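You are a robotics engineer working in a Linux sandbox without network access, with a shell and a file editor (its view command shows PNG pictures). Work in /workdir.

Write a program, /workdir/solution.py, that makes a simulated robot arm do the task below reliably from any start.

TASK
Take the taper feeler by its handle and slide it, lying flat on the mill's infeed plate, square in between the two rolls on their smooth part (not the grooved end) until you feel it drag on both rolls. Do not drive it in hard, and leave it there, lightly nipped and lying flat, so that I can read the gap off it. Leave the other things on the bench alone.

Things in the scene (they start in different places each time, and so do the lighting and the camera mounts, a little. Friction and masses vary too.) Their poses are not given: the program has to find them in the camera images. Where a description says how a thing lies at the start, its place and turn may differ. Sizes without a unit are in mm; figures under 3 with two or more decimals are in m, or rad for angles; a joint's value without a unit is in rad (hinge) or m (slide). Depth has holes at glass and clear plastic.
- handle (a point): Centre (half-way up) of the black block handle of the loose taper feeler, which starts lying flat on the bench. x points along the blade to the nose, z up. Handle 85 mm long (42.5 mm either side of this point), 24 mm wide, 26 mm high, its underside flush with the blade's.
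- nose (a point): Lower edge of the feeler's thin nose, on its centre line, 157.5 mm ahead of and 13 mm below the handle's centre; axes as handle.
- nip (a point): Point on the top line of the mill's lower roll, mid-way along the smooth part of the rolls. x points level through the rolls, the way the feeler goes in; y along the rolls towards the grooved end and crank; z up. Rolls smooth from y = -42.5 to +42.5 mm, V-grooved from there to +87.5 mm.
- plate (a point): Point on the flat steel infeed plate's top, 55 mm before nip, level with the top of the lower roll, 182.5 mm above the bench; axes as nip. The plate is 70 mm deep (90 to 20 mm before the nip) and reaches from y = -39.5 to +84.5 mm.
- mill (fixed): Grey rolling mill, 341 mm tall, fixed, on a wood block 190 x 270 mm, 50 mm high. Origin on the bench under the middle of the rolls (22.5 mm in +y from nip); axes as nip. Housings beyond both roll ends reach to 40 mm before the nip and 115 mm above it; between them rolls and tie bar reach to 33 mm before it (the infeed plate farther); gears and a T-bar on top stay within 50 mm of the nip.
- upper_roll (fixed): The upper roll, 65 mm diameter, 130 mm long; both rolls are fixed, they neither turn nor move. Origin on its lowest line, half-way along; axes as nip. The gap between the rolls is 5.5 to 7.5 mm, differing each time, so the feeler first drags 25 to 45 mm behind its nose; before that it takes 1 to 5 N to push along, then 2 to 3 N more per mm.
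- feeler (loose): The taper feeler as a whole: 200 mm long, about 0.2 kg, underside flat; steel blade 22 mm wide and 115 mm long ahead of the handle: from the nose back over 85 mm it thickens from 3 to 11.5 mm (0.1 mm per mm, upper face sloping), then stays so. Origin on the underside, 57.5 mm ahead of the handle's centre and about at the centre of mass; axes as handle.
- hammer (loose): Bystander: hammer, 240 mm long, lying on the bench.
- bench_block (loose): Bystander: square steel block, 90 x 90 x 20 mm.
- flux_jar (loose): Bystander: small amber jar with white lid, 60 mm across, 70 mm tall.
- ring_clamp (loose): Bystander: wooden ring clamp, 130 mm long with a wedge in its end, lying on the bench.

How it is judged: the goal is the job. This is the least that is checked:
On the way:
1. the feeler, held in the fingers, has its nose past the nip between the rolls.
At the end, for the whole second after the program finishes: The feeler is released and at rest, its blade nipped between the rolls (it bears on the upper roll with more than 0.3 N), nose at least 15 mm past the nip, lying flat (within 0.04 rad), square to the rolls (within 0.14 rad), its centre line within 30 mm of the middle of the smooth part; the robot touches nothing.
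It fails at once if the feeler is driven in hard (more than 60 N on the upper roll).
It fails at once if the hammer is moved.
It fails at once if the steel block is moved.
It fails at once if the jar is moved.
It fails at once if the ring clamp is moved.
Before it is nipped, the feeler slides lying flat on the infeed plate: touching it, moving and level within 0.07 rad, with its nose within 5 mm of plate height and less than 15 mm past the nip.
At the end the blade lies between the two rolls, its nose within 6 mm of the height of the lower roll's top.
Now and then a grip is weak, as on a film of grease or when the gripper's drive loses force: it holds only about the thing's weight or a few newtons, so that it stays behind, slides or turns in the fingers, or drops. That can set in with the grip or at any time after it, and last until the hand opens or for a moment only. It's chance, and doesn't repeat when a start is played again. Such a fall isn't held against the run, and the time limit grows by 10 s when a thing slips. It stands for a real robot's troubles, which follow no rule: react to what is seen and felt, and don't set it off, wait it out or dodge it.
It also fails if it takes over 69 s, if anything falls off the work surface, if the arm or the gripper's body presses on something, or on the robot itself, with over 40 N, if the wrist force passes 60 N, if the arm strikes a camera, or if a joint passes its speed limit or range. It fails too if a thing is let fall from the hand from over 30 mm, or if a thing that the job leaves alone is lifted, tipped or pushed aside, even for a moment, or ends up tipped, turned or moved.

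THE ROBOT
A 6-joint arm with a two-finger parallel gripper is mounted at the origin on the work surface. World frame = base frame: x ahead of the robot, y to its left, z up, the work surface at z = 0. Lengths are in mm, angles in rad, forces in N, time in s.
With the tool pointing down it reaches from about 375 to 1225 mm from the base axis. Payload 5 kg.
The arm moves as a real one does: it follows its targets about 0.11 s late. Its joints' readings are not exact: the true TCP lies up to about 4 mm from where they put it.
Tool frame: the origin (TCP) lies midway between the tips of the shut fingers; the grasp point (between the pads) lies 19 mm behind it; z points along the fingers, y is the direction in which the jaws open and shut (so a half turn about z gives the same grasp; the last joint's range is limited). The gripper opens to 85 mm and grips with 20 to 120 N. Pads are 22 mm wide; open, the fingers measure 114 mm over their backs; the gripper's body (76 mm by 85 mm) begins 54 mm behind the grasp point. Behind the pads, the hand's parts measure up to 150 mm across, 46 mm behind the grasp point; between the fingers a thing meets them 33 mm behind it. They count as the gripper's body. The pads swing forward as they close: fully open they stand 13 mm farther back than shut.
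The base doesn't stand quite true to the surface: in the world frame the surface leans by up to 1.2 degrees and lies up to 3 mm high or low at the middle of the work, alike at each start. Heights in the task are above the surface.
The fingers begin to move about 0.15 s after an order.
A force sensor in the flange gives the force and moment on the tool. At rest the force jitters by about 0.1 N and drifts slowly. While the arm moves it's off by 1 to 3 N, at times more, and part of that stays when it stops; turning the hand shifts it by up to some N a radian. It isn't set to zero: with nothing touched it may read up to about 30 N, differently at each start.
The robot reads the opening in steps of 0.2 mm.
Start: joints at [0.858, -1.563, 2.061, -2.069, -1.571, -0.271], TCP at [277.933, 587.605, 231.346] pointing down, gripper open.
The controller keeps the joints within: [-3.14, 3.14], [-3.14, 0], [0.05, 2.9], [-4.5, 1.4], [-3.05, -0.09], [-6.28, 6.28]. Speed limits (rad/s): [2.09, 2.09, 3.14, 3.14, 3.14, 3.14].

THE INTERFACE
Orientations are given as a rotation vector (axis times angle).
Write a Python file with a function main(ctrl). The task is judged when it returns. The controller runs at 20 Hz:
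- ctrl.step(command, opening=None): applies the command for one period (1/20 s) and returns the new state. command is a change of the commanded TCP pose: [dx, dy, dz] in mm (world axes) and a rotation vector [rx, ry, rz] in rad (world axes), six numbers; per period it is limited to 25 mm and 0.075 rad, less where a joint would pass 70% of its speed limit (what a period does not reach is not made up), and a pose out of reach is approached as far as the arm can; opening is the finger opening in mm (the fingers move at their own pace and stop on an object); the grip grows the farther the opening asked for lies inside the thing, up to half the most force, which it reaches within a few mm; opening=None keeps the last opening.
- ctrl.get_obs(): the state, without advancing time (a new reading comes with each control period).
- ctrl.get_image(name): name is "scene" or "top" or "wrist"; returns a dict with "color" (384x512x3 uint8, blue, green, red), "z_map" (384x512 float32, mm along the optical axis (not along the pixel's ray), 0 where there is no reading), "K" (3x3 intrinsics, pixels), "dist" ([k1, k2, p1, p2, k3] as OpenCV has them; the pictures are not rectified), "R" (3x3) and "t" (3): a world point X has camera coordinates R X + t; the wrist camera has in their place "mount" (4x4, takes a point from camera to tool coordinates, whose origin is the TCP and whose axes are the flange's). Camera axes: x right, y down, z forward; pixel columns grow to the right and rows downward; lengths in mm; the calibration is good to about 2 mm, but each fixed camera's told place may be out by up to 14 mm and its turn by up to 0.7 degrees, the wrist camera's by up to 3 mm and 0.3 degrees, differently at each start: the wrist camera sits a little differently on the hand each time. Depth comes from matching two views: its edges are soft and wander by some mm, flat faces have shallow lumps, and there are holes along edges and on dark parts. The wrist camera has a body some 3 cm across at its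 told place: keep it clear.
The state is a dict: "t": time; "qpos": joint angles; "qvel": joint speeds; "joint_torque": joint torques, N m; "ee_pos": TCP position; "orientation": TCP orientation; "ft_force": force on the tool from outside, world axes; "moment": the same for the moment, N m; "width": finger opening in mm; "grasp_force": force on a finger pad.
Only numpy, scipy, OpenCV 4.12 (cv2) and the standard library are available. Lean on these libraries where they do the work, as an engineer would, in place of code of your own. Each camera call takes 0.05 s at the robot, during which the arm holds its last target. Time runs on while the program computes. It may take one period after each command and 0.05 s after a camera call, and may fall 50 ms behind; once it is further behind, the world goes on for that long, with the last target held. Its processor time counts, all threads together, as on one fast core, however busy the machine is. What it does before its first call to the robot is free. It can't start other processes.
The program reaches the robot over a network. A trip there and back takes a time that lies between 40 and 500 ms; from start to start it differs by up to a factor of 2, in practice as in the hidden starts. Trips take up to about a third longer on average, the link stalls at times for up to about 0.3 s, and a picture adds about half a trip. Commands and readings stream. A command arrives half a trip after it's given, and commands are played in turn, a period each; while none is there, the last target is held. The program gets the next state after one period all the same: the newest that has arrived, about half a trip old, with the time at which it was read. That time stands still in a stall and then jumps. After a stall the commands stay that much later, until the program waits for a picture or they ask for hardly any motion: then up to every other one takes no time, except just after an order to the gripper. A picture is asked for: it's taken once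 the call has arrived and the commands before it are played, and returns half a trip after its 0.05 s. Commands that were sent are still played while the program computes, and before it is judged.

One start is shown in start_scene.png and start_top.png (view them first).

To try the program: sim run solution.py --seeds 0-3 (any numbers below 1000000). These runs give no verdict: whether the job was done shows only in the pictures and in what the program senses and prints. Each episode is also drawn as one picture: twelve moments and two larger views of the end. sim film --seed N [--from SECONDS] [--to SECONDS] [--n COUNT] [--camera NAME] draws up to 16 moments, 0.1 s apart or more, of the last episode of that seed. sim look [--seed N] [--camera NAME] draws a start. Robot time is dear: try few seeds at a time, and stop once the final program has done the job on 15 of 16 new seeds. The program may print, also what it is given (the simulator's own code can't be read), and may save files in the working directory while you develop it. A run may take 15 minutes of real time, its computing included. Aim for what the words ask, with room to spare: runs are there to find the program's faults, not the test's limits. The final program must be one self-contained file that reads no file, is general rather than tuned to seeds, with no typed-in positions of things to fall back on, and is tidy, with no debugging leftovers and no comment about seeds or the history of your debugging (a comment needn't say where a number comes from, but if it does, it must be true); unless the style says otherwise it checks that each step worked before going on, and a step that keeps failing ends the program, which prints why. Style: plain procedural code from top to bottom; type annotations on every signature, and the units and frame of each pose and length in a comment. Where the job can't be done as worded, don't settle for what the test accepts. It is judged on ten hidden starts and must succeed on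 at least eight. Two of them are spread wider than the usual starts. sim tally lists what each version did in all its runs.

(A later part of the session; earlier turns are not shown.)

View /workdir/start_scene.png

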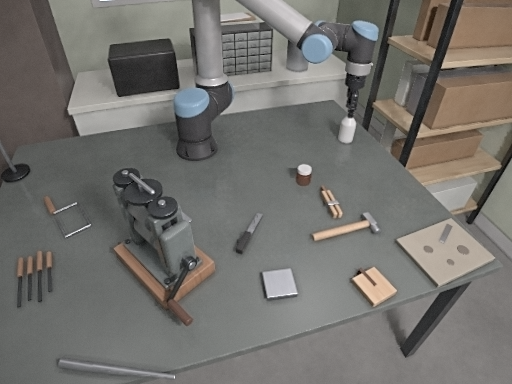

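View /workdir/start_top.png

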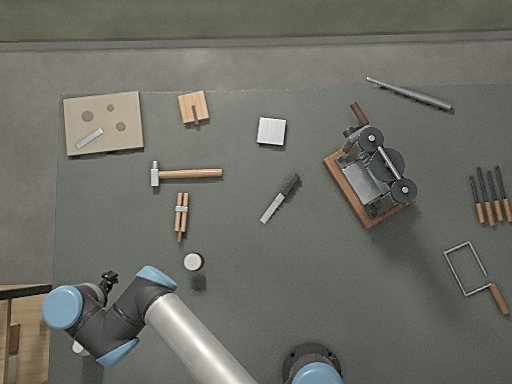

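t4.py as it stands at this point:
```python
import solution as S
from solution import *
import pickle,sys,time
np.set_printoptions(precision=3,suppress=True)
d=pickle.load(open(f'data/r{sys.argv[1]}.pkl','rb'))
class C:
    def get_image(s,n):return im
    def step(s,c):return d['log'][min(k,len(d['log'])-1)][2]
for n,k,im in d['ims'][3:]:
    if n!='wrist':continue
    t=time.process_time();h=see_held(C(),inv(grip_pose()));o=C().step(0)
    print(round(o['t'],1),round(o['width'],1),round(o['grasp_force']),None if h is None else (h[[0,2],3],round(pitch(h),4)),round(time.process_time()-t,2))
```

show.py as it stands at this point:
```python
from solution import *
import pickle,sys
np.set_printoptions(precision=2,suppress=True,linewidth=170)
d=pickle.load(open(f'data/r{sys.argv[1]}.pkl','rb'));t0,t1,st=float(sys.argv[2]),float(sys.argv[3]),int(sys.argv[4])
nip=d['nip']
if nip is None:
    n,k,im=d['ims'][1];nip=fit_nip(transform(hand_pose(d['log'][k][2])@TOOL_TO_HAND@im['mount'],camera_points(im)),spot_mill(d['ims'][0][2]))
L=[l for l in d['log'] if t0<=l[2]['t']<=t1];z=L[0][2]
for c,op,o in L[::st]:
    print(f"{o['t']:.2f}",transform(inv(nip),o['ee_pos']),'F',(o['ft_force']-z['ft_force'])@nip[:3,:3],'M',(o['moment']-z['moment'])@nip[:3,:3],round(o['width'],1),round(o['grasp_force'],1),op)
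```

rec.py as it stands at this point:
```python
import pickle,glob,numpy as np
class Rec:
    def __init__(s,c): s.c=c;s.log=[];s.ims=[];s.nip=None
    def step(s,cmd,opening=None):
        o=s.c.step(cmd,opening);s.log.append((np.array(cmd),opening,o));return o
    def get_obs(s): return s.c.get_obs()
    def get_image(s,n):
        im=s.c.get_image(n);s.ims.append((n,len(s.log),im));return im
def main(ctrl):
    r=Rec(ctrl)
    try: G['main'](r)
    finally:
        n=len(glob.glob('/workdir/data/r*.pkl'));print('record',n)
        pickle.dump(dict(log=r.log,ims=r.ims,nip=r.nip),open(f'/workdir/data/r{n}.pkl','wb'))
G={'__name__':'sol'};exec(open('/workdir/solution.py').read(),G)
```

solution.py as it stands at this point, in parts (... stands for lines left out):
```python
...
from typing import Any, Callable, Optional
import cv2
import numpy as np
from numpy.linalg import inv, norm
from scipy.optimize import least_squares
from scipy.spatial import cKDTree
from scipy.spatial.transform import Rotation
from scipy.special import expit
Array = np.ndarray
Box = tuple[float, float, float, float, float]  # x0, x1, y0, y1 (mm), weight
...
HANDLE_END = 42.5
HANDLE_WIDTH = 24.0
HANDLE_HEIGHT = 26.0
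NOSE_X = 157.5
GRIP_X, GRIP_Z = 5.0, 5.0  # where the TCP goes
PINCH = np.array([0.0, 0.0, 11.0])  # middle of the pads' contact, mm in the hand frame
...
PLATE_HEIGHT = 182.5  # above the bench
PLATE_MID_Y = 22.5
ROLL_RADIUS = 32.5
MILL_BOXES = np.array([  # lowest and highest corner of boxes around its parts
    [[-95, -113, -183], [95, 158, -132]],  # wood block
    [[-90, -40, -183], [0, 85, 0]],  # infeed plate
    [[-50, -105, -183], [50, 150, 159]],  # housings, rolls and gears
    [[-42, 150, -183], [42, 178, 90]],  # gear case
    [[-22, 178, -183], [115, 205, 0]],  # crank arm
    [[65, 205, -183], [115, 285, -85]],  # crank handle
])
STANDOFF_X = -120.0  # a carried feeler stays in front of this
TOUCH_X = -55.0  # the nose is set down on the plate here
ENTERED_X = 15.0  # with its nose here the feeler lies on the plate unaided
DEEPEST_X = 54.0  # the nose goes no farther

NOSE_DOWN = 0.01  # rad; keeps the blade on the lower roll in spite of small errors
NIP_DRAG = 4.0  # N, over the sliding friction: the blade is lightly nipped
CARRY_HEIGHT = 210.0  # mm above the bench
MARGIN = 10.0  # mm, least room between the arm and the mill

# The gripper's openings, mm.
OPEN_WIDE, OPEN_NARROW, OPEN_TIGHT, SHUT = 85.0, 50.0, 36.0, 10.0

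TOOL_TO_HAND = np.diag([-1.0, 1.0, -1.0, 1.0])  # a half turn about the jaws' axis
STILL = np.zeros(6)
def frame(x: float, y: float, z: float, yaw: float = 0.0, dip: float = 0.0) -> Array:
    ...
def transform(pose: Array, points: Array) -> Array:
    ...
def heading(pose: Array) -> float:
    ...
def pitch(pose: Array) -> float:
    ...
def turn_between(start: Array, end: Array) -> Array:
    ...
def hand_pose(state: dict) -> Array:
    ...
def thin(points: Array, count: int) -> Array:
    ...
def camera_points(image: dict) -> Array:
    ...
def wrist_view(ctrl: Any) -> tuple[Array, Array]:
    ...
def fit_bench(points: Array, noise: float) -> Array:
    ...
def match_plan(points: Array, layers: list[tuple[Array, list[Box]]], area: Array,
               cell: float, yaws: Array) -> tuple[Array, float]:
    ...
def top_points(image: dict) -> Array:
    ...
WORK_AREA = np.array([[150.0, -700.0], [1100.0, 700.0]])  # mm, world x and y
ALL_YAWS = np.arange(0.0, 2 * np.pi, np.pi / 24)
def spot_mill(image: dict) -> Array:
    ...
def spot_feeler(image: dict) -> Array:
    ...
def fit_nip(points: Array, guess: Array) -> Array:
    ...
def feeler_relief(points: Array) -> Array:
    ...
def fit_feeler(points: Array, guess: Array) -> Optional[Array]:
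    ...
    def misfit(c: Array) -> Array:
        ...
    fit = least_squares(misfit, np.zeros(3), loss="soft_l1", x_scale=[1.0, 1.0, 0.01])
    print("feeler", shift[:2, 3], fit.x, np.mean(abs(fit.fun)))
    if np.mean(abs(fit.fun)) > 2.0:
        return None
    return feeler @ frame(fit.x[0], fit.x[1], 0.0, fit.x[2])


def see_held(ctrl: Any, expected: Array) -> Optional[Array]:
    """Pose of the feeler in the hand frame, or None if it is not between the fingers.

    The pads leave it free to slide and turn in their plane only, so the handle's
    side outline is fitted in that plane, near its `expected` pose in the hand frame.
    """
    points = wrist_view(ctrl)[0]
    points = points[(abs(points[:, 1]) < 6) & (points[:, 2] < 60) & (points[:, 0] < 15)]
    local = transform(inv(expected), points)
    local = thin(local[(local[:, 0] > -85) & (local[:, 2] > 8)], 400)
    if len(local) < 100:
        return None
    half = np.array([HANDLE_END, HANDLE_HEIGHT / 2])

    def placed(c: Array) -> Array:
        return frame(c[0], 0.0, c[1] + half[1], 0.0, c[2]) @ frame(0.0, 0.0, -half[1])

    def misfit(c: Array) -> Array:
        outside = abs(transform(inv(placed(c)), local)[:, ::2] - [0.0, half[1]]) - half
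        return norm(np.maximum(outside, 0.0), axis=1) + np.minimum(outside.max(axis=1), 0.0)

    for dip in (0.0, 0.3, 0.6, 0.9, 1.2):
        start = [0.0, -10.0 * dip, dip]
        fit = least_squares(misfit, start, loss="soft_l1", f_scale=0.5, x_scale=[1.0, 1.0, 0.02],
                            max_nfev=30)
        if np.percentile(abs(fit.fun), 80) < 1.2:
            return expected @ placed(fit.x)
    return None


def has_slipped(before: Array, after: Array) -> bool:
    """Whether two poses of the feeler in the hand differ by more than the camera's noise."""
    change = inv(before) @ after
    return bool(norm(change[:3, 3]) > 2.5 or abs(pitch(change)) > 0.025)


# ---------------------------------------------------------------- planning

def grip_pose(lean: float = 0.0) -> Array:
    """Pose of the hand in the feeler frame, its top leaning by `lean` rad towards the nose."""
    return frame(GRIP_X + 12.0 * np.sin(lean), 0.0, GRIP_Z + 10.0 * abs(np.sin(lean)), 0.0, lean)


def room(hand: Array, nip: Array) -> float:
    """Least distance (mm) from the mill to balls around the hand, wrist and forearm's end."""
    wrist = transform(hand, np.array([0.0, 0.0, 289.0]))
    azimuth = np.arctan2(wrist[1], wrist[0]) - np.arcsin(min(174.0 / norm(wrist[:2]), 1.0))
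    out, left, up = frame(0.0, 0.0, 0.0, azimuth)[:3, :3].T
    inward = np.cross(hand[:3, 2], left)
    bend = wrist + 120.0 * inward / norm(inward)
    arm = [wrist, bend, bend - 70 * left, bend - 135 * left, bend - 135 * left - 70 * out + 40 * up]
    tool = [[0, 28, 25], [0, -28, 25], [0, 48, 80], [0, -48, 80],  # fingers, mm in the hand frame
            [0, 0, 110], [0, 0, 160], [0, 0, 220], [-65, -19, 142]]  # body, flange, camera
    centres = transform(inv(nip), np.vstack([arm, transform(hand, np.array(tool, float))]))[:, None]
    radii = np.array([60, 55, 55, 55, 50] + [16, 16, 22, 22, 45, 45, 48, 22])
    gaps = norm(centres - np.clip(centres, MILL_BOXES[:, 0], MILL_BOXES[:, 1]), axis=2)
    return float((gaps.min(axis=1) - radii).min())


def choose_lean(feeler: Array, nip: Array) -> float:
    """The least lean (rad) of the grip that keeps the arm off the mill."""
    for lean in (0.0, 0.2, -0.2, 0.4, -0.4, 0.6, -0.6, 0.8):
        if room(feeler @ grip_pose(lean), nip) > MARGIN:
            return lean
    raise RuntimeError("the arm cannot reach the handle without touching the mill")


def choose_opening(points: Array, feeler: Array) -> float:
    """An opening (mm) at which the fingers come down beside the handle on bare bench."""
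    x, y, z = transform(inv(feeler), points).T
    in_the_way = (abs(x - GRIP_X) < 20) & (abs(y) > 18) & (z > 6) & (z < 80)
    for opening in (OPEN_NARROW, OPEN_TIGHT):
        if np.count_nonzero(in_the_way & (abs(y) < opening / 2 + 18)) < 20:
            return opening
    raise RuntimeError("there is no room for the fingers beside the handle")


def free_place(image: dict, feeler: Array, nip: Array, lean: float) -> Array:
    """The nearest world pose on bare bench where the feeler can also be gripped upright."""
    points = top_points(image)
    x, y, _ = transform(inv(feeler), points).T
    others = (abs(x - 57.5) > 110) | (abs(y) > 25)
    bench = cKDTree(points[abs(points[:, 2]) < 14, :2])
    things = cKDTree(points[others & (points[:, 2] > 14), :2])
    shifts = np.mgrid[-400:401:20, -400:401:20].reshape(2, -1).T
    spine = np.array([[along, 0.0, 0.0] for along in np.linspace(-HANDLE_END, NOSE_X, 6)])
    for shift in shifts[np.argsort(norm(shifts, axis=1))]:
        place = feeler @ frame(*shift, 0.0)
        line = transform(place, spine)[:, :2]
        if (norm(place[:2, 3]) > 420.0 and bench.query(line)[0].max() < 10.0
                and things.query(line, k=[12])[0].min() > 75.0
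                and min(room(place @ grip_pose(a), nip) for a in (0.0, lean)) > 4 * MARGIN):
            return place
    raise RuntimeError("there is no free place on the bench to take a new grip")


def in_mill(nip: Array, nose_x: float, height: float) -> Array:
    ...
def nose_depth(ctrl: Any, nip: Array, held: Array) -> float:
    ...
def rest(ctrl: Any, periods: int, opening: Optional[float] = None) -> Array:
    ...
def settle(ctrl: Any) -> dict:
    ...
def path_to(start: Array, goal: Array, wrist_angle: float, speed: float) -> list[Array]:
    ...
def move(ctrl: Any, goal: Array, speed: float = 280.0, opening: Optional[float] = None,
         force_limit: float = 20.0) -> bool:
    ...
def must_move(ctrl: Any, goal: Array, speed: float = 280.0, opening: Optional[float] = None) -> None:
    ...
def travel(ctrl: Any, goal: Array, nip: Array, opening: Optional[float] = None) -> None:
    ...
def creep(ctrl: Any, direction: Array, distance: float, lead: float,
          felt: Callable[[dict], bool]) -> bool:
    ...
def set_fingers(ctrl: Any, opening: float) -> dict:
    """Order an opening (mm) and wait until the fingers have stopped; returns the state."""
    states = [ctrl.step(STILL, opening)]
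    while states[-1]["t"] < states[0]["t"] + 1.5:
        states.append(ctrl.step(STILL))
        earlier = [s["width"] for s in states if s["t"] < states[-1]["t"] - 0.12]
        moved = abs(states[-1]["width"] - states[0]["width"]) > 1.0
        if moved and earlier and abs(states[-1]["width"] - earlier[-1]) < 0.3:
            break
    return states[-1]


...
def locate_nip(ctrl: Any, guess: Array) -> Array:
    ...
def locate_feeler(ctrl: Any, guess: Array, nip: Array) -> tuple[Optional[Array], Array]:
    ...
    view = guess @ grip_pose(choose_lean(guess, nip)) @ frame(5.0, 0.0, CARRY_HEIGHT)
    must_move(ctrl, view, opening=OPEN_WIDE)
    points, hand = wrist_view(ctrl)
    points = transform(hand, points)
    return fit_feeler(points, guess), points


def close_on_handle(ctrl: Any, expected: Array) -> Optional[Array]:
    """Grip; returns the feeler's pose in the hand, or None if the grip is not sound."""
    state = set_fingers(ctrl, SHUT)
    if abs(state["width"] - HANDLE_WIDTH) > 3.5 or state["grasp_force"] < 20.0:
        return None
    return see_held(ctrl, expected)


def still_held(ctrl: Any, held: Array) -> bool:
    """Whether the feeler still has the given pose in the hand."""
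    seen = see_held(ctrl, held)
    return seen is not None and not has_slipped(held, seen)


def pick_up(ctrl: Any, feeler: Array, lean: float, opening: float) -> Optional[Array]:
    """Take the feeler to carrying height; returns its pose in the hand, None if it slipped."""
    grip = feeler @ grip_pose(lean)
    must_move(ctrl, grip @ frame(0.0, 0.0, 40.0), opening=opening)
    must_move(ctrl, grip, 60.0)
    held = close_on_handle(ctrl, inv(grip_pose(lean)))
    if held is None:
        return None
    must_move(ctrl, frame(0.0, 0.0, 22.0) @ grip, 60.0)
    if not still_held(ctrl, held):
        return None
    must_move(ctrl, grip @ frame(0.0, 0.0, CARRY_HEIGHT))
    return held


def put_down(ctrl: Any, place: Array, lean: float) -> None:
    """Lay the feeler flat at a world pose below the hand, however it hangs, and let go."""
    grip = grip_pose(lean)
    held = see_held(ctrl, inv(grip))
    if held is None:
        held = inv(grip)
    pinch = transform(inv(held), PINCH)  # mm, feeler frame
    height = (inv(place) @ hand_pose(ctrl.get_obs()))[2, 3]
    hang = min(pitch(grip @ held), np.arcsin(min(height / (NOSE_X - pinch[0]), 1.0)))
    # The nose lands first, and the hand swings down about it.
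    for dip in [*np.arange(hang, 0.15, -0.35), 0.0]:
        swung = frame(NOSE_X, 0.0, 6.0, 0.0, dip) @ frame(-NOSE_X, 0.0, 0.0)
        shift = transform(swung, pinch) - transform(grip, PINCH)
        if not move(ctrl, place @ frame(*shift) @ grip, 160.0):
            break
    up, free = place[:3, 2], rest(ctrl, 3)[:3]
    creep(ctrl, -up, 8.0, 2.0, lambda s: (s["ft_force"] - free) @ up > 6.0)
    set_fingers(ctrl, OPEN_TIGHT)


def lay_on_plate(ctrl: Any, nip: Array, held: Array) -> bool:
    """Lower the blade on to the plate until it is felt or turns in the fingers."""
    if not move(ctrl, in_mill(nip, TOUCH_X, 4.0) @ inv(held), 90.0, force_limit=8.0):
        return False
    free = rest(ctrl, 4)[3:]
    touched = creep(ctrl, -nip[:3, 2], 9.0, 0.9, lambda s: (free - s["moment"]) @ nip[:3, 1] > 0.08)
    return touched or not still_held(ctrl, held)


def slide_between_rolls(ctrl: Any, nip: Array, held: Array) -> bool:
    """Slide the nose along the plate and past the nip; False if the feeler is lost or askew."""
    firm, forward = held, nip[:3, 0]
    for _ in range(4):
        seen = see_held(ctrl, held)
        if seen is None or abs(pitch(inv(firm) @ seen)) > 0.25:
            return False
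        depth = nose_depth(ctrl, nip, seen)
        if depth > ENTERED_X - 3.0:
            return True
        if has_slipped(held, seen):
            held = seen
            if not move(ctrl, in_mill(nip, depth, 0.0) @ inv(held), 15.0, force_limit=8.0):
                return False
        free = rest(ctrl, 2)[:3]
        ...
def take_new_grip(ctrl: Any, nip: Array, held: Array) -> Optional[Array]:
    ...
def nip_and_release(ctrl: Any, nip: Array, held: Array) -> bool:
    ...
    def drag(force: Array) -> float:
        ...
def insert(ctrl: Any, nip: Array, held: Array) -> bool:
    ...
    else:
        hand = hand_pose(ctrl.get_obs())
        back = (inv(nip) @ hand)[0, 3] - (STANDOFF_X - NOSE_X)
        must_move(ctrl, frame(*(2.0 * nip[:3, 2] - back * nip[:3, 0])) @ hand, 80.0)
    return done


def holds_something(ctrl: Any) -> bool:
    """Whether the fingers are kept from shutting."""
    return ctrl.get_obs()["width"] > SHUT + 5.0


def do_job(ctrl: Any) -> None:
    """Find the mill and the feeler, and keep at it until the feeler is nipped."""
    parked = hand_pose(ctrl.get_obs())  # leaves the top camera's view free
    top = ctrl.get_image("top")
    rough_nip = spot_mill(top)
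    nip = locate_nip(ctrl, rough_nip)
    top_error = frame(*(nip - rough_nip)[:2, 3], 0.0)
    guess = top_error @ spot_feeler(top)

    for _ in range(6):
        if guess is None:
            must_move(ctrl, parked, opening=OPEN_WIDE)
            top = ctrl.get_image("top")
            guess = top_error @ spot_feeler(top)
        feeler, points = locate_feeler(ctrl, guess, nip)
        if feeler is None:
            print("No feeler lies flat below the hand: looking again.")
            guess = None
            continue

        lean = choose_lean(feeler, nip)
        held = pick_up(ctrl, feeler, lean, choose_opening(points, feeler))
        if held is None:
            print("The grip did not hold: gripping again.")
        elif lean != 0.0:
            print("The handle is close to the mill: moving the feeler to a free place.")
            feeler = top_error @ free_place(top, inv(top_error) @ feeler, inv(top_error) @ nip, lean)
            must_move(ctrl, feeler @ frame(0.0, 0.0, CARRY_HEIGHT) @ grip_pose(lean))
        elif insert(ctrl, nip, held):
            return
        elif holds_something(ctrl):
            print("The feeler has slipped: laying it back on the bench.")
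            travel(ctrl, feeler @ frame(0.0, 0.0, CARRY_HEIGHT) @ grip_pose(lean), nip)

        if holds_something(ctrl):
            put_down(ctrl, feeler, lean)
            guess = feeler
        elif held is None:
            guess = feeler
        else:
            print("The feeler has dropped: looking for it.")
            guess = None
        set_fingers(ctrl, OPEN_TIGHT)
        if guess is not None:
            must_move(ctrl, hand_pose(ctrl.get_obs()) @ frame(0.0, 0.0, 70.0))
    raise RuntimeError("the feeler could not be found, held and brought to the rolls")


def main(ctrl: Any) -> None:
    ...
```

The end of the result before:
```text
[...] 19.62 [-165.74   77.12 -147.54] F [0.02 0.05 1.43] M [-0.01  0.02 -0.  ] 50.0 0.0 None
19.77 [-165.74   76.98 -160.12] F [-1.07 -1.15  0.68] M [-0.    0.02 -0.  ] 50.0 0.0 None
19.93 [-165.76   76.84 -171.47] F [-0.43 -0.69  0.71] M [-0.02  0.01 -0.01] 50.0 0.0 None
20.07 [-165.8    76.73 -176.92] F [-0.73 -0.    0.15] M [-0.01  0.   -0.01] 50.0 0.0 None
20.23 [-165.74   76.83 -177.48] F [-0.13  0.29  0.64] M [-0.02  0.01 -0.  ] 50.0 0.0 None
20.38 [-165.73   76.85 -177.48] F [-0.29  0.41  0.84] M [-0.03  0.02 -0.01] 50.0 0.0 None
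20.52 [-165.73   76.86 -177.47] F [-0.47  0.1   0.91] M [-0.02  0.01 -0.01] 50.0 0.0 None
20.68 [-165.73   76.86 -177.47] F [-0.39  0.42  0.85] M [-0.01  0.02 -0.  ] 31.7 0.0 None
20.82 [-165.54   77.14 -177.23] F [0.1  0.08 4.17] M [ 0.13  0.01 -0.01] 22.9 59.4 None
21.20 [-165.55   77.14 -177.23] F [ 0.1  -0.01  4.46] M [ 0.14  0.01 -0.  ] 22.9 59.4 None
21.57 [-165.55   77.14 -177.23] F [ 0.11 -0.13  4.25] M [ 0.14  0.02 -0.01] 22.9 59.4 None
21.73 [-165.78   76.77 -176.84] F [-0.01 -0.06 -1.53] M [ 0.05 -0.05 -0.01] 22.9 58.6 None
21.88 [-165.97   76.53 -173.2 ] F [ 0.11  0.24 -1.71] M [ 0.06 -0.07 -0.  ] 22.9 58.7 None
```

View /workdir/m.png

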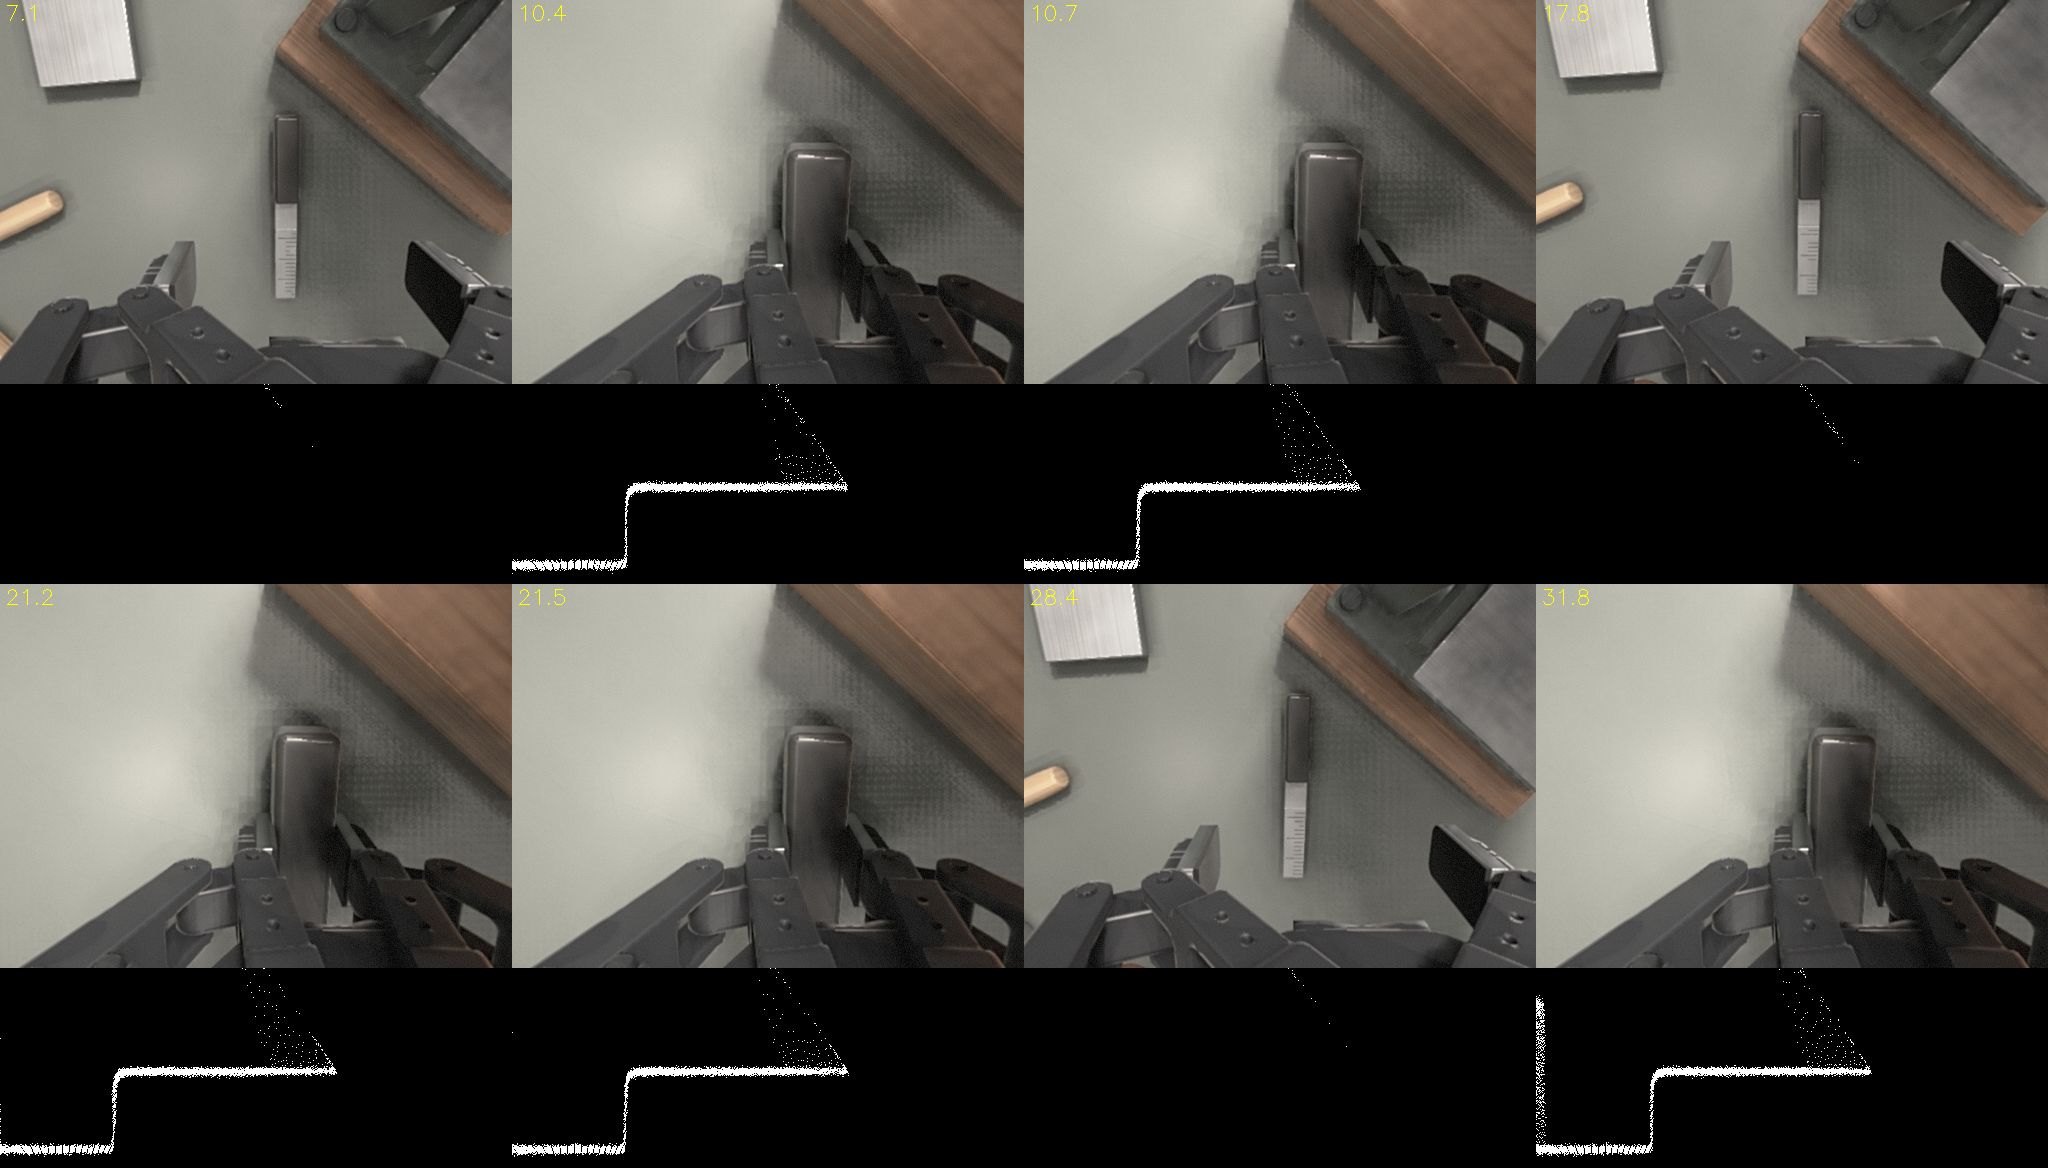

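```bash
cd /workdir; cat > t5.py <<'E'
import solution as S,inspect,sys
from solution import *
src=inspect.getsource(see_held).replace("        if np.percentile","        print('  ',dip,len(local),fit.x,np.percentile(abs(fit.fun),[50,70,80,90]))\n        if np.percentile")
exec(src)
import pickle
np.set_printoptions(precision=3,suppress=True)
class C:
    def get_image(s,n):return im
    def step(s,c):return d['log'][min(k,len(d['log'])-1)][2]
d=pickle.load(open(f'data/r{sys.argv[1]}.pkl','rb'))
for j in sys.argv[2:]:
    n,k,im=d['ims'][int(j)];print(j,see_held(C(),inv(grip_pose())) is not None)
E
python3 t5.py 5 3 6;for r in 1 2 3; do python3 t5.py $r 3 5; done; python3 show.py 5 21 25 1 | awk 'NR>15 && NR<60' | cut -c1-100
```

```text
   0.0 404 [-27.748  -2.226  -0.005] [0.486 0.828 1.266 5.03 ]
   0.3 404 [-27.748  -2.226  -0.005] [0.486 0.828 1.266 5.03 ]
   0.6 404 [-27.748  -2.226  -0.005] [0.486 0.828 1.266 5.031]
   0.9 404 [-29.067  23.542  -0.014] [0.498 0.89  1.347 4.651]
   1.2 404 [-29.067  23.542  -0.014] [0.498 0.89  1.347 4.651]
3 False
   0.0 426 [-31.11   -2.127   0.005] [ 0.619  1.197  3.71  10.625]
   0.3 426 [-31.178  -2.126   0.005] [ 0.623  1.205  3.778 10.557]
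   0.6 426 [-31.11   -2.127   0.005] [ 0.619  1.197  3.71  10.625]
   0.9 426 [-32.956  23.209  -0.025] [0.681 1.291 3.872 8.037]
   1.2 426 [-31.11   -2.127   0.005] [ 0.619  1.197  3.709 10.625]
6 False
   0.0 428 [-0.225 -0.862 -0.002] [0.394 0.609 0.767 1.032]
3 True
   0.0 427 [-0.026 -0.867  0.001] [0.399 0.607 0.779 1.013]
5 True
   0.0 423 [ 0.417 -1.235 -0.   ] [0.414 0.639 0.821 1.032]
3 True
   0.0 421 [ 0.325 -1.184  0.001] [0.444 0.652 0.832 1.069]
5 True
   0.0 425 [-0.329 -1.218 -0.001] [0.424 0.681 0.851 1.046]
3 True
   0.0 423 [-0.29  -1.186  0.002] [0.418 0.65  0.82  1.016]
5 True
22.12 [-166.01   76.47 -171.85] F [-0.15 -0.42 -6.84] M [-0.07 -0.08  0.  ] 22.9 58.7 None
22.18 [-166.01   76.46 -171.85] F [-0.19 -0.54 -6.86] M [-0.06 -0.09  0.  ] 22.9 58.7 None
22.23 [-166.01   76.46 -171.85] F [-0.06 -0.34 -6.76] M [-0.06 -0.09  0.01] 22.9 58.7 None
22.27 [-166.01   76.46 -171.85] F [-0.27 -0.35 -6.73] M [-0.07 -0.09  0.01] 22.9 58.7 None
22.32 [-166.02   76.46 -171.85] F [-0.29 -0.46 -6.92] M [-0.06 -0.09  0.01] 22.9 58.7 None
22.38 [-166.02   76.45 -171.85] F [-0.21 -0.25 -6.51] M [-0.06 -0.08 -0.01] 22.9 58.7 None
22.43 [-166.02   76.45 -171.85] F [-0.17 -0.34 -6.83] M [-0.06 -0.09  0.01] 22.9 58.7 None
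22.48 [-166.01   76.47 -171.93] F [-0.23 -0.48 -6.73] M [-0.07 -0.08 -0.  ] 22.9 58.7 None
22.52 [-166.     76.47 -172.17] F [ 0.2  -0.36 -6.51] M [-0.07 -0.09  0.  ] 22.9 58.7 None
22.57 [-166.     76.47 -172.51] F [-0.31 -0.38 -5.98] M [-0.06 -0.1  -0.  ] 22.9 58.7 None
22.62 [-166.01   76.46 -172.89] F [-0.67 -0.17 -6.31] M [-0.07 -0.1  -0.  ] 22.9 58.7 None
22.68 [-166.     76.45 -173.29] F [-1.04 -0.74 -5.98] M [-0.07 -0.1   0.  ] 22.9 58.7 None
22.73 [-166.01   76.45 -173.67] F [-0.61 -0.13 -6.19] M [-0.06 -0.1  -0.  ] 22.9 58.7 None
22.77 [-166.01   76.44 -174.03] F [-0.58 -0.6  -5.9 ] M [-0.06 -0.11 -0.01] 22.9 58.7 None
22.82 [-166.01   76.44 -174.38] F [-0.15 -0.41 -5.96] M [-0.07 -0.09  0.01] 22.9 58.7 None
22.88 [-166.01   76.44 -174.75] F [-0.22 -0.3  -6.01] M [-0.07 -0.08 -0.  ] 22.9 58.7 None
22.93 [-166.01   76.44 -175.14] F [ 0.01 -0.32 -6.11] M [-0.07 -0.08  0.  ] 22.9 58.7 None
22.98 [-166.01   76.44 -175.51] F [ 0.08 -0.38 -5.83] M [-0.07 -0.07  0.  ] 22.9 58.7 None
23.02 [-166.     76.43 -175.88] F [-0.16 -0.48 -5.61] M [-0.07 -0.08 -0.  ] 22.9 58.7 None
23.07 [-166.     76.43 -176.24] F [-0.28 -0.61 -5.71] M [-0.07 -0.09  0.  ] 22.9 58.7 None
23.12 [-166.     76.43 -176.61] F [-0.28 -0.7  -5.49] M [-0.06 -0.09 -0.  ] 22.9 58.7 None
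23.18 [-166.     76.43 -176.98] F [-0.31 -0.65 -5.03] M [-0.08 -0.07  0.  ] 22.9 58.7 None
23.23 [-165.95   76.52 -177.26] F [-1.82 -1.92  5.53] M [-0.53  0.36  0.02] 22.9 60.0 None
23.27 [-165.74   76.86 -177.32] F [-2.6  -2.9  11.86] M [-0.83  0.6   0.02] 22.9 60.9 None
23.32 [-165.56   77.16 -177.38] F [-3.12 -3.66 18.99] M [-1.15  0.85  0.02] 22.9 61.9 None
23.38 [-165.37   77.46 -177.44] F [-3.75 -4.98 25.5 ] M [-1.41  1.09  0.03] 22.9 62.8 None
23.43 [-165.22   77.72 -177.46] F [-4.47 -4.97 28.36] M [-1.52  1.16  0.03] 22.9 63.1 None
23.48 [-165.14   77.84 -177.46] F [-4.4  -5.14 28.85] M [-1.56  1.18  0.03] 22.9 63.2 None
23.52 [-165.12   77.88 -177.46] F [-4.48 -5.24 28.8 ] M [-1.56  1.16  0.03] 22.9 63.2 None
23.57 [-165.11   77.9  -177.46] F [-4.6  -5.32 28.9 ] M [-1.61  1.21  0.02] 22.9 63.2 None
23.62 [-165.11   77.9  -177.46] F [-4.32 -5.36 28.79] M [-1.61  1.19  0.03] 22.9 63.2 None
23.68 [-165.11   77.9  -177.46] F [-4.4  -5.33 28.69] M [-1.6   1.19  0.02] 22.9 63.2 36.0
23.73 [-165.11   77.9  -177.46] F [-4.45 -5.23 28.62] M [-1.6   1.19  0.03] 22.9 63.2 None
23.77 [-165.11   77.9  -177.46] F [-4.18 -5.37 28.66] M [-1.6   1.19  0.03] 22.9 63.2 None
23.82 [-165.11   77.9  -177.46] F [-4.31 -5.31 28.8 ] M [-1.59  1.19  0.03] 22.9 63.2 None
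23.88 [-165.11   77.9  -177.46] F [-4.48 -5.3  28.48] M [-1.58  1.18  0.03] 22.9 63.2 None
23.93 [-165.3    77.55 -177.81] F [-0.06 -1.28 -3.57] M [-0.18  0.01  0.01] 26.4 0.0 None
23.98 [-165.76   76.82 -178.51] F [-0.9  -0.64 -3.51] M [-0.17  0.03 -0.  ] 33.7 0.0 None
24.02 [-165.89   76.61 -178.75] F [-0.61 -0.43 -3.64] M [-0.17  0.01  0.  ] 36.0 0.0 None
24.07 [-165.92   76.55 -178.83] F [-0.43 -0.17 -3.81] M [-0.16  0.   -0.01] 36.0 0.0 None
24.12 [-165.92   76.54 -178.85] F [-0.38 -0.35 -3.71] M [-0.15  0.    0.  ] 36.0 0.0 None
24.18 [-165.93   76.54 -178.87] F [-0.53 -0.05 -3.67] M [-0.15  0.   -0.01] 36.0 0.0 None
24.23 [-165.93   76.54 -178.87] F [-0.36 -0.09 -3.43] M [-0.16  0.01  0.  ] 36.0 0.0 36.0
24.27 [-165.93   76.54 -178.87] F [-0.41 -0.13 -3.69] M [-0.16  0.   -0.01] 36.0 0.0 None
```

```bash
cd /workdir; python3 - <<'E'
import solution as S,inspect,pickle
from solution import *
np.set_printoptions(precision=0,suppress=True,linewidth=150)
exec(inspect.getsource(room).replace("return float((gaps.min(axis=1) - radii).min())","return gaps.min(axis=1)-radii,gaps.argmin(axis=1),centres[3,0]"))
d=pickle.load(open('data/r4.pkl','rb'));top=d['ims'][0][2];r=spot_mill(top)
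n,k,im=d['ims'][1];n=fit_nip(transform(hand_pose(d['log'][k][2])@TOOL_TO_HAND@im['mount'],camera_points(im)),r)
f=frame(*(n-r)[:2,3],0)@spot_feeler(top);print((inv(n)@f)[:3,3],heading(inv(n)@f)*100)
for a in (0,.2,.4,.5,.6,.7,.8,.9):print(a,*room(f@grip_pose(a),n))
E
```

```text
nip 0.8638752102851868 [ 2.  0. 40.] 0.07900220802224212 -0.01957046133259155 0.4854926166287896
[ -74.  214. -182.] -295.57543891590694
0 [ -5.  31. -30. -55. -49.  11.  55.   3.  64.   6.   6.   3.  16.] [3 2 2 2 2 0 4 2 4 3 3 3 4] [-18.  42. 112.]
0.2 [ 40.  80.  18. -41.  -7.  10.  61.  14.  76.  23.  31.  38.  21.] [3 1 2 2 2 0 4 0 4 3 3 3 4] [-64.  37.  94.]
0.4 [ 90. 104.  48.   3.  32.   9.  64.  12.  83.  37.  60.  78.  44.] [2 1 1 2 2 0 0 0 0 0 3 2 4] [-108.   34.   67.]
0.5 [115. 119.  57.   8.  49.   8.  64.  13.  83.  38.  75.  97.  54.] [2 1 1 1 2 0 0 0 0 0 3 2 3] [-128.   34.   51.]
0.6 [135. 135.  69.  10.  54.   8.  63.  15.  84.  39.  82. 109.  65.] [1 1 1 1 1 0 0 0 0 0 0 1 3] [-147.   34.   32.]
0.7 [148. 152.  84.  21.  55.   7.  63.  18.  85.  41.  85. 121.  77.] [1 1 1 1 1 0 0 0 0 0 0 1 3] [-165.   35.   10.]
0.8 [162. 169. 100.  37.  60.   7.  63.  22.  86.  44.  87. 133.  90.] [1 1 1 1 1 0 0 0 0 0 0 1 3] [-182.   36.  -13.]
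0.9 [176. 185. 116.  52.  69.   7.  63.  25.  88.  47.  90. 144. 103.] [1 1 1 1 1 0 0 0 0 0 0 0 3] [-197.   38.  -39.]
```

```bash
cd /workdir; python3 - <<'E'
s=open('solution.py').read()
def between(a,b,new):
    global s
    i=s.index(a);j=s.index(b,i);s=s[:i]+new+s[j:]
between("def see_held","def has_slipped",'''def see_held(ctrl: Any, expected: Array) -> Optional[Array]:
    """Pose of the feeler in the hand frame, or None if it is not between the fingers.

    The pads leave it free to slide and turn in their plane only, so the outline of the
    handle's top and rear end is fitted in that plane, near its `expected` pose.
    """
    points = wrist_view(ctrl)[0]
    points = points[(abs(points[:, 1]) < 6) & (points[:, 2] < 75) & (points[:, 0] < 10)]
    local = transform(inv(expected), points)
    local = local[(abs(local[:, 0]) < 90) & (local[:, 2] > 8)]
    if len(local) < 300:
        return None
    # The handle is the largest connected piece of the side view.
    i, k = ((local[:, ::2] + [90.0, 0.0]) / 2.0).astype(int).T
    side_view = np.zeros((i.max() + 1, k.max() + 1), np.uint8)
    side_view[i, k] = 1
    pieces = cv2.connectedComponents(side_view)[1][i, k]
    local = local[pieces == np.bincount(pieces).argmax()]
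    if len(local) < 300:
        return None
    local = thin(local, 600)

    def placed(c: Array) -> Array:
        return frame(c[0], 0.0, c[1] + HANDLE_HEIGHT / 2, 0.0, c[2]) @ frame(0.0, 0.0, -HANDLE_HEIGHT / 2)

    def misfit(c: Array) -> Array:
        x, _, z = transform(inv(placed(c)), local).T
        beyond = np.array([-HANDLE_END - x, z - HANDLE_HEIGHT])
        return norm(np.maximum(beyond, 0.0), axis=0) + np.minimum(beyond.max(axis=0), 0.0)

    for dip in (0.0, 0.4, 0.8):
        # Start with the rear end just ahead of the rearmost points, so that they pull on it.
        x, _, z = transform(inv(placed([0.0, 0.0, dip])), local).T
        along, up = np.percentile(x, 1) + HANDLE_END + 2.0, np.percentile(z, 70) - HANDLE_HEIGHT
        start = [*transform(frame(0.0, 0.0, 0.0, 0.0, dip), np.array([along, 0.0, up]))[::2], dip]
        fit = least_squares(misfit, start, loss="cauchy", x_scale=[1.0, 1.0, 0.02], max_nfev=40)
        if np.percentile(abs(fit.fun), 75) < 1.5 and -0.5 < fit.x[2] < 1.3:
            return expected @ placed(fit.x)
    return None


''')
between("    tool = [[0, 28","    centres =",'''    tool = [[0, 48, 80], [0, -48, 80],  # knuckles, mm in the hand frame
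            [0, 0, 110], [0, 0, 160], [0, 0, 220], [-65, -19, 142]]  # body, flange, camera
''')
s=s.replace("[16, 16, 22, 22, 45, 45, 48, 22]","[22, 22, 45, 45, 48, 22]").replace("MARGIN = 10.0  # mm, least room","MARGIN = 15.0  # mm, room wanted").replace("4 * MARGIN","3 * MARGIN")
between("def choose_lean","def choose_opening",'''def choose_lean(feeler: Array, nip: Array) -> float:
    """The least lean (rad) of the grip that leaves the arm room, or else the one that leaves most."""
    leans = sorted(np.arange(-6, 9) / 10, key=abs)
    return max(leans, key=lambda lean: min(room(feeler @ grip_pose(lean), nip), MARGIN))


''')
between("def pick_up","def lay_on_plate",'''def put_down(ctrl: Any, place: Array, lean: float) -> None:
    """Lay the feeler flat at a world pose below the hand, however it hangs, and let go."""
    grip = grip_pose(lean)
    held = see_held(ctrl, inv(grip))
    if held is None:
        held = inv(grip)
    pinch = transform(inv(held), PINCH)  # mm, feeler frame
    height = (inv(place) @ hand_pose(ctrl.get_obs()))[2, 3]
    hang = min(pitch(grip @ held), np.arcsin(min(height / (NOSE_X - pinch[0]), 1.0)))
    # The nose lands first, and the hand swings down about it.
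    for dip in [*np.arange(hang, 0.2, -0.35), 0.0]:
        swung = frame(NOSE_X, 0.0, 4.0, 0.0, dip) @ frame(-NOSE_X, 0.0, 0.0)
        shift = transform(swung, pinch) - transform(grip, PINCH)
        shift[2] = max(shift[2], 4.0)
        if not move(ctrl, place @ frame(*shift) @ grip, 160.0):
            break
    up, free = place[:3, 2], rest(ctrl, 3)[:3]
    creep(ctrl, -up, 4.5, 1.0, lambda s: (s["ft_force"] - free) @ up > 4.0)
    set_fingers(ctrl, OPEN_TIGHT)


def pick_up(ctrl: Any, feeler: Array, lean: float, opening: float) -> Optional[Array]:
    """Lift the feeler and return its pose in the hand; if the grip fails, leave it lying."""
    grip = feeler @ grip_pose(lean)
    must_move(ctrl, grip @ frame(0.0, 0.0, 40.0), opening=opening)
    must_move(ctrl, grip, 60.0)
    held = close_on_handle(ctrl, inv(grip_pose(lean)))
    if held is not None:
        must_move(ctrl, frame(0.0, 0.0, 22.0) @ grip, 60.0)
        if still_held(ctrl, held) and ctrl.get_obs()["grasp_force"] > FIRM_GRIP:
            must_move(ctrl, grip @ frame(0.0, 0.0, CARRY_HEIGHT))
            return held
        if holds_something(ctrl):
            put_down(ctrl, feeler, lean)
    set_fingers(ctrl, OPEN_TIGHT)
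    return None


''')
between("def holds_something","def do_job","")
s=s.replace("def close_on_handle",'''def holds_something(ctrl: Any) -> bool:
    """Whether the fingers, ordered shut, are kept apart."""
    return ctrl.get_obs()["width"] > SHUT + 5.0


def close_on_handle''')
between("    state = set_fingers(ctrl, SHUT)","def still_held",'''    state = set_fingers(ctrl, SHUT)
    if abs(state["width"] - HANDLE_WIDTH) > 3.5:
        return None
    held = see_held(ctrl, expected)
    return held if ctrl.get_obs()["grasp_force"] > FIRM_GRIP else None


''')
s=s.replace("CARRY_HEIGHT = 210.0","FIRM_GRIP = 25.0  # N on a pad\nCARRY_HEIGHT = 210.0")
s=s.replace('''    while states[-1]["t"] < states[0]["t"] + 1.5:''','''    while states[-1]["t"] < states[0]["t"] + 2.0 and abs(states[-1]["width"] - opening) > 0.5:''')
between("        lean = choose_lean(feeler, nip)","    raise RuntimeError(\"the feeler could not",'''        guess, lean = feeler, choose_lean(feeler, nip)
        if room(feeler @ grip_pose(lean), nip) < MARGIN / 3:
            raise RuntimeError("the arm cannot reach the handle without touching the mill")
        held = pick_up(ctrl, feeler, lean, choose_opening(points, feeler))
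        if held is None:
            print("The grip did not hold: gripping again.")
            continue

        if lean != 0.0:
            print("The handle is close to the mill: moving the feeler to a free place.")
            guess = top_error @ free_place(top, inv(top_error) @ feeler, inv(top_error) @ nip, lean)
        elif insert(ctrl, nip, held):
            return
        if holds_something(ctrl):
            print("Laying the feeler on the bench for a new grip.")
            travel(ctrl, guess @ frame(0.0, 0.0, CARRY_HEIGHT) @ grip_pose(lean), nip)
        if holds_something(ctrl):
            put_down(ctrl, guess, lean)
            must_move(ctrl, frame(0.0, 0.0, 40.0) @ hand_pose(ctrl.get_obs()))
        else:
            print("The feeler has dropped: looking for it.")
            guess = None
''')
open('solution.py','w').write(s)
E
for r in 0 1 5; do python3 t4.py $r | head -12; done; sim run rec.py --seeds 102;sim run rec.py --seeds 117
```

```text
9.5 22.9 60 (array([-8.029, -4.595]), 0.0004) 0.25
10.7 22.9 59 (array([-8.21 , -4.592]), 0.0012) 0.31
13.9 22.9 59 (array([-7.962, -4.64 ]), 0.0046) 0.32
19.1 22.9 59 (array([-7.897, -4.605]), -0.0066) 0.37
24.9 22.9 59 (array([-8.148, -4.644]), -0.0007) 0.34
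32.9 22.9 59 (array([-7.8  , -4.634]), -0.0042) 0.34
34.2 50.0 0 (array([-8.694, -5.764]), -0.0081) 0.33
36.5 50.0 0 (array([-8.649, -5.74 ]), -0.0064) 0.35
9.8 22.9 59 (array([-5.158, -5.895]), -0.0016) 0.22
11.1 22.9 59 (array([-5.023, -5.799]), -0.001) 0.32
14.5 22.9 59 (array([-4.951, -5.784]), -0.0004) 0.37
19.0 22.9 59 (array([-4.811, -5.878]), -0.0073) 0.37
24.4 22.9 59 (array([-4.769, -5.879]), -0.0026) 0.28
25.2 22.9 59 (array([-4.948, -5.859]), -0.0033) 0.28
29.7 22.9 59 (array([-4.798, -5.893]), -0.0032) 0.31
30.8 50.0 0 (array([-5.435, -7.025]), -0.0114) 0.27
10.4 23.8 11 (array([-4.201, -6.972]), -0.0078) 0.21
10.7 23.8 11 (array([-4.292, -7.053]), -0.0019) 0.34
17.8 85.0 0 (array([-9.433, 25.134]), 0.9679) 0.59
21.2 22.9 59 (array([-4.157, -7.165]), -0.0045) 0.35
21.5 22.9 59 (array([-4.499, -7.221]), -0.0013) 0.29
28.4 85.0 0 (array([-10.117,  25.141]), 0.9815) 0.73
31.8 22.9 59 (array([-3.829, -7.206]), -0.0018) 0.16
32.0 22.9 59 (array([-3.878, -7.128]), -0.0045) 0.26
39.0 85.0 0 (array([-9.817, 25.146]), 0.9779) 0.64
42.3 22.9 59 (array([-4.969, -7.162]), -0.005) 0.16
42.6 22.9 59 (array([-5.026, -7.25 ]), -0.0007) 0.34
49.5 85.0 0 (array([-11.087,  25.067]), 1.0011) 0.82
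seed 102: ran (57.39 s, 0.42 s of it while the program computed)
  peaks (forces smoothed over 0.04 s; joint_speed as a share of its limit): {'wrist_N': 7.54, 'joint_speed': 0.52}
  printed:
    nip 0.8638752102851868 [2.09239483e+00 5.05733406e-03 3.98694041e+01] 0.07900220797278124 -0.019570461360956415 0.48549259691689883
    feeler [-11. -10.] [-1.23007924  0.71934756  0.01250396] 0.9890293099427224
    The handle is close to the mill: moving the feeler to a free place.
    Laying the feeler on the bench for a new grip.
    feeler [1. 2.] [ 9.40635494e-01 -9.07845230e-01  7.64663105e-04] 1.0011089276864822
    Nipped 42 mm behind the nose with 7.6 N of drag, 0.002 rad off flat.
    record 6
seed 102 drawn, picture: /workdir/pics/film_21_102.png
1 run
seed 117: ran (35.13 s, 0.59 s of it while the program computed)
  peaks (forces smoothed over 0.04 s; joint_speed as a share of its limit): {'wrist_N': 6.82, 'joint_speed': 0.48}
  printed:
    nip 0.8807463645935059 [ 8.07290784e-01 -3.60221117e-02  3.79266178e+01] 0.029461249364057807 -0.9587475370475715 0.48118945170776684
    feeler [ 4. 14.] [0.1005489  0.7557775  0.02010347] 1.1394180833750067
    Nipped 39 mm behind the nose with 6.1 N of drag, 0.002 rad off flat.
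    record 7
seed 117 drawn, picture: /workdir/pics/film_22_117.png
1 run
```

```bash
cd /workdir; sim film --seed 102 --from 6 --to 32 --n 16 --camera scene
```

View /workdir/pics/film_21_102.png

```text
picture: /workdir/pics/part_0_102.png
```

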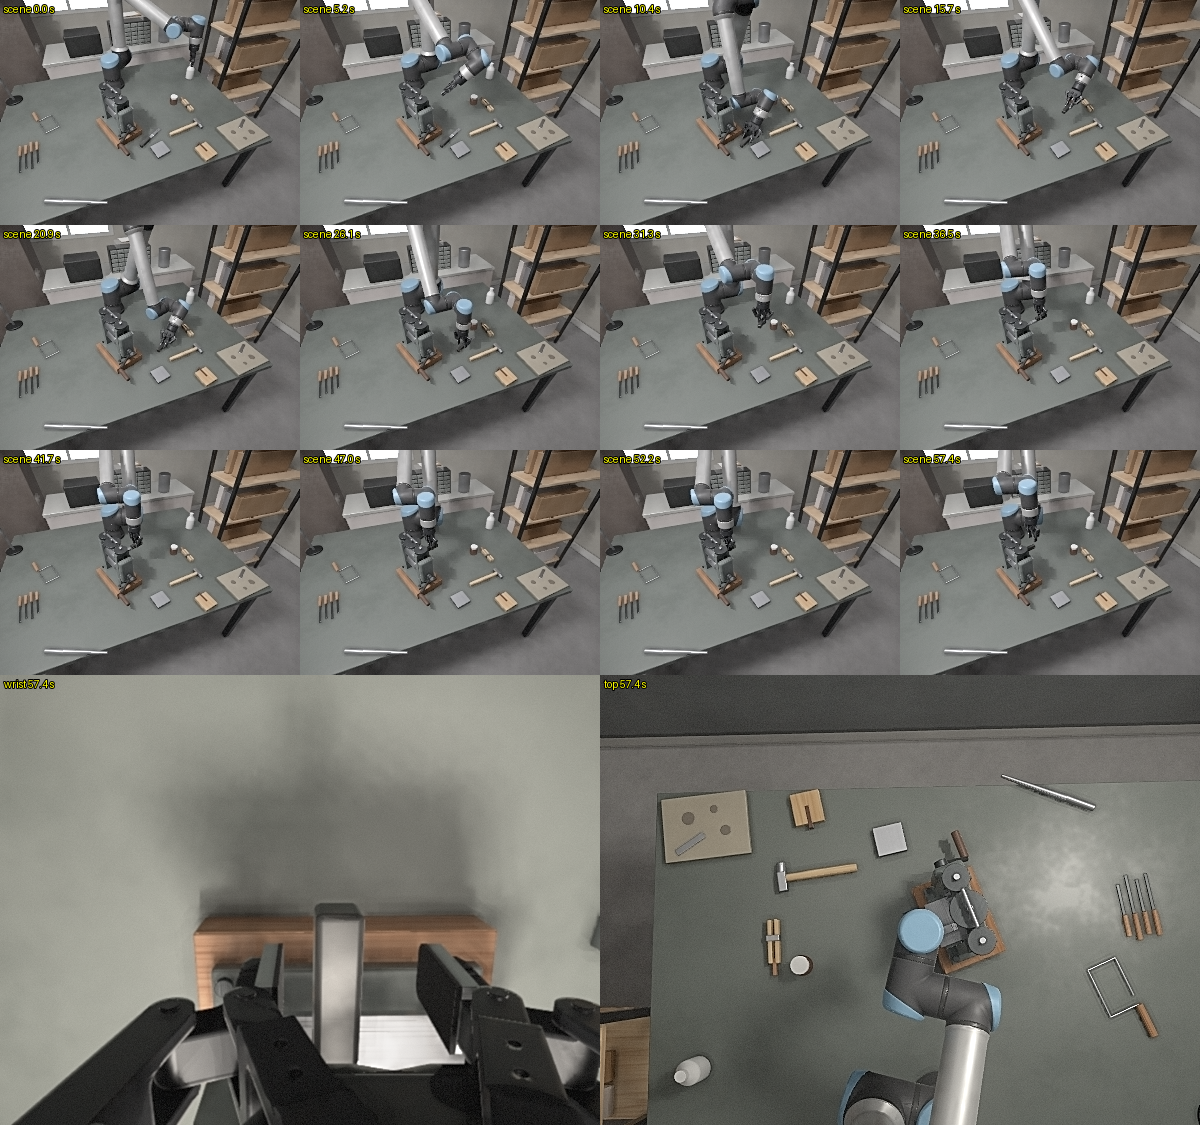

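```bash
cd /workdir; sed -i 's/(points\[:, 2\] < 75) & (points\[:, 0\] < 10)/(points[:, 2] < 50) \& (points[:, 0] < 10)/' solution.py; python3 t4.py 5 | head -4
cat > fault.py <<'E'
import pickle,glob,numpy as np,json
cfg=json.load(open('/workdir/fault.json'))
class Rec:
    def __init__(s,c): s.c=c;s.log=[];s.ims=[];s.nip=None;s.count=None;s.done=False;s.on=0
    def step(s,cmd,opening=None):
        if s.count is not None:
            s.count-=1
            if s.count<0: s.count=None;s.on=cfg['len'];print('FAULT at',s.log[-1][2]['t'])
        if s.on>0:
            s.on-=1
            if opening is not None: s.on=0
            else: opening=cfg['open'] if s.on else 10.
        o=s.c.step(cmd,opening);s.log.append((np.array(cmd),opening,o));return o
    def get_obs(s):
        o=dict(s.c.get_obs())
        if s.on and cfg['open']<24.1 and o['grasp_force']<.05:o['width']=10.
        return o
    def get_image(s,n):
        im=s.c.get_image(n);s.ims.append((n,len(s.log),im));return im
def main(ctrl):
    r=Rec(ctrl);f=G[cfg['at']]
    def hook(*a,**k):
        if not r.done: r.done=True;r.count=cfg['delay']
        return f(*a,**k)
    G[cfg['at']]=hook
    G['print']=lambda *a:print(round(ctrl.get_obs()['t'],1),*a)
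    try: G['main'](r)
    finally:
        n=len(glob.glob('/workdir/data/r*.pkl'));print('record',n)
        pickle.dump(dict(log=r.log,ims=r.ims,nip=r.nip),open(f'/workdir/data/r{n}.pkl','wb'))
G={'__name__':'sol'};exec(open('/workdir/solution.py').read(),G)
E
cat > f.sh <<'E'
echo "{\"at\":\"$2\",\"delay\":$3,\"open\":$4,\"len\":$5}" > fault.json; sim run fault.py --seeds $1
E
sh f.sh 5 insert 10 23.7 9999; sh f.sh 6 insert 25 26 8
```

```text
10.4 23.8 11 (array([-4.201, -6.972]), -0.0078) 0.2
10.7 23.8 11 (array([-4.292, -7.053]), -0.0019) 0.29
17.8 85.0 0 None 0.24
21.2 22.9 59 (array([-4.157, -7.165]), -0.0045) 0.3
seed 5: ran (35.19 s, 0.53 s of it while the program computed)
  peaks (forces smoothed over 0.04 s; joint_speed as a share of its limit): {'wrist_N': 7.5, 'joint_speed': 0.47}
  printed:
    3.2 nip 0.863504946231842 [ 1.15811075e+00 -1.19532132e-03  3.92227639e+01] -2.8396709686682797 0.2897171407178831 0.4757215195784852
    7.1 feeler [-8. -7.] [ 2.21709525  1.361886   -0.01219609] 0.95310056909988
    FAULT at 13.8
    32.6 Nipped 32 mm behind the nose with 7.6 N of drag, 0.003 rad off flat.
    record 8
seed 5 drawn, picture: /workdir/pics/film_23_5.png
1 run
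seed 6: ran (54.64 s, 0.75 s of it while the program computed)
  peaks (forces smoothed over 0.04 s; joint_speed as a share of its limit): {'wrist_N': 7.93, 'joint_speed': 0.51}
  printed:
    3.3 nip 0.8634615540504456 [ 1.10601292e+00 -3.47671833e-02  3.91888805e+01] -0.20648222395852045 0.15408841846758037 0.46241826019964805
    5.6 feeler [ 1. -4.] [-0.82968767  1.68153596 -0.0128908 ] 1.0316736580540131
    FAULT at 13.3833
    20.6 The feeler has dropped: looking for it.
    25.7 feeler [ 1. -4.] [-0.27103926 -0.60936031  0.00533515] 1.0173141033321231
    52.0 Nipped 40 mm behind the nose with 6.5 N of drag, 0.001 rad off flat.
    record 9
seed 6 drawn, picture: /workdir/pics/film_24_6.png
1 run
```

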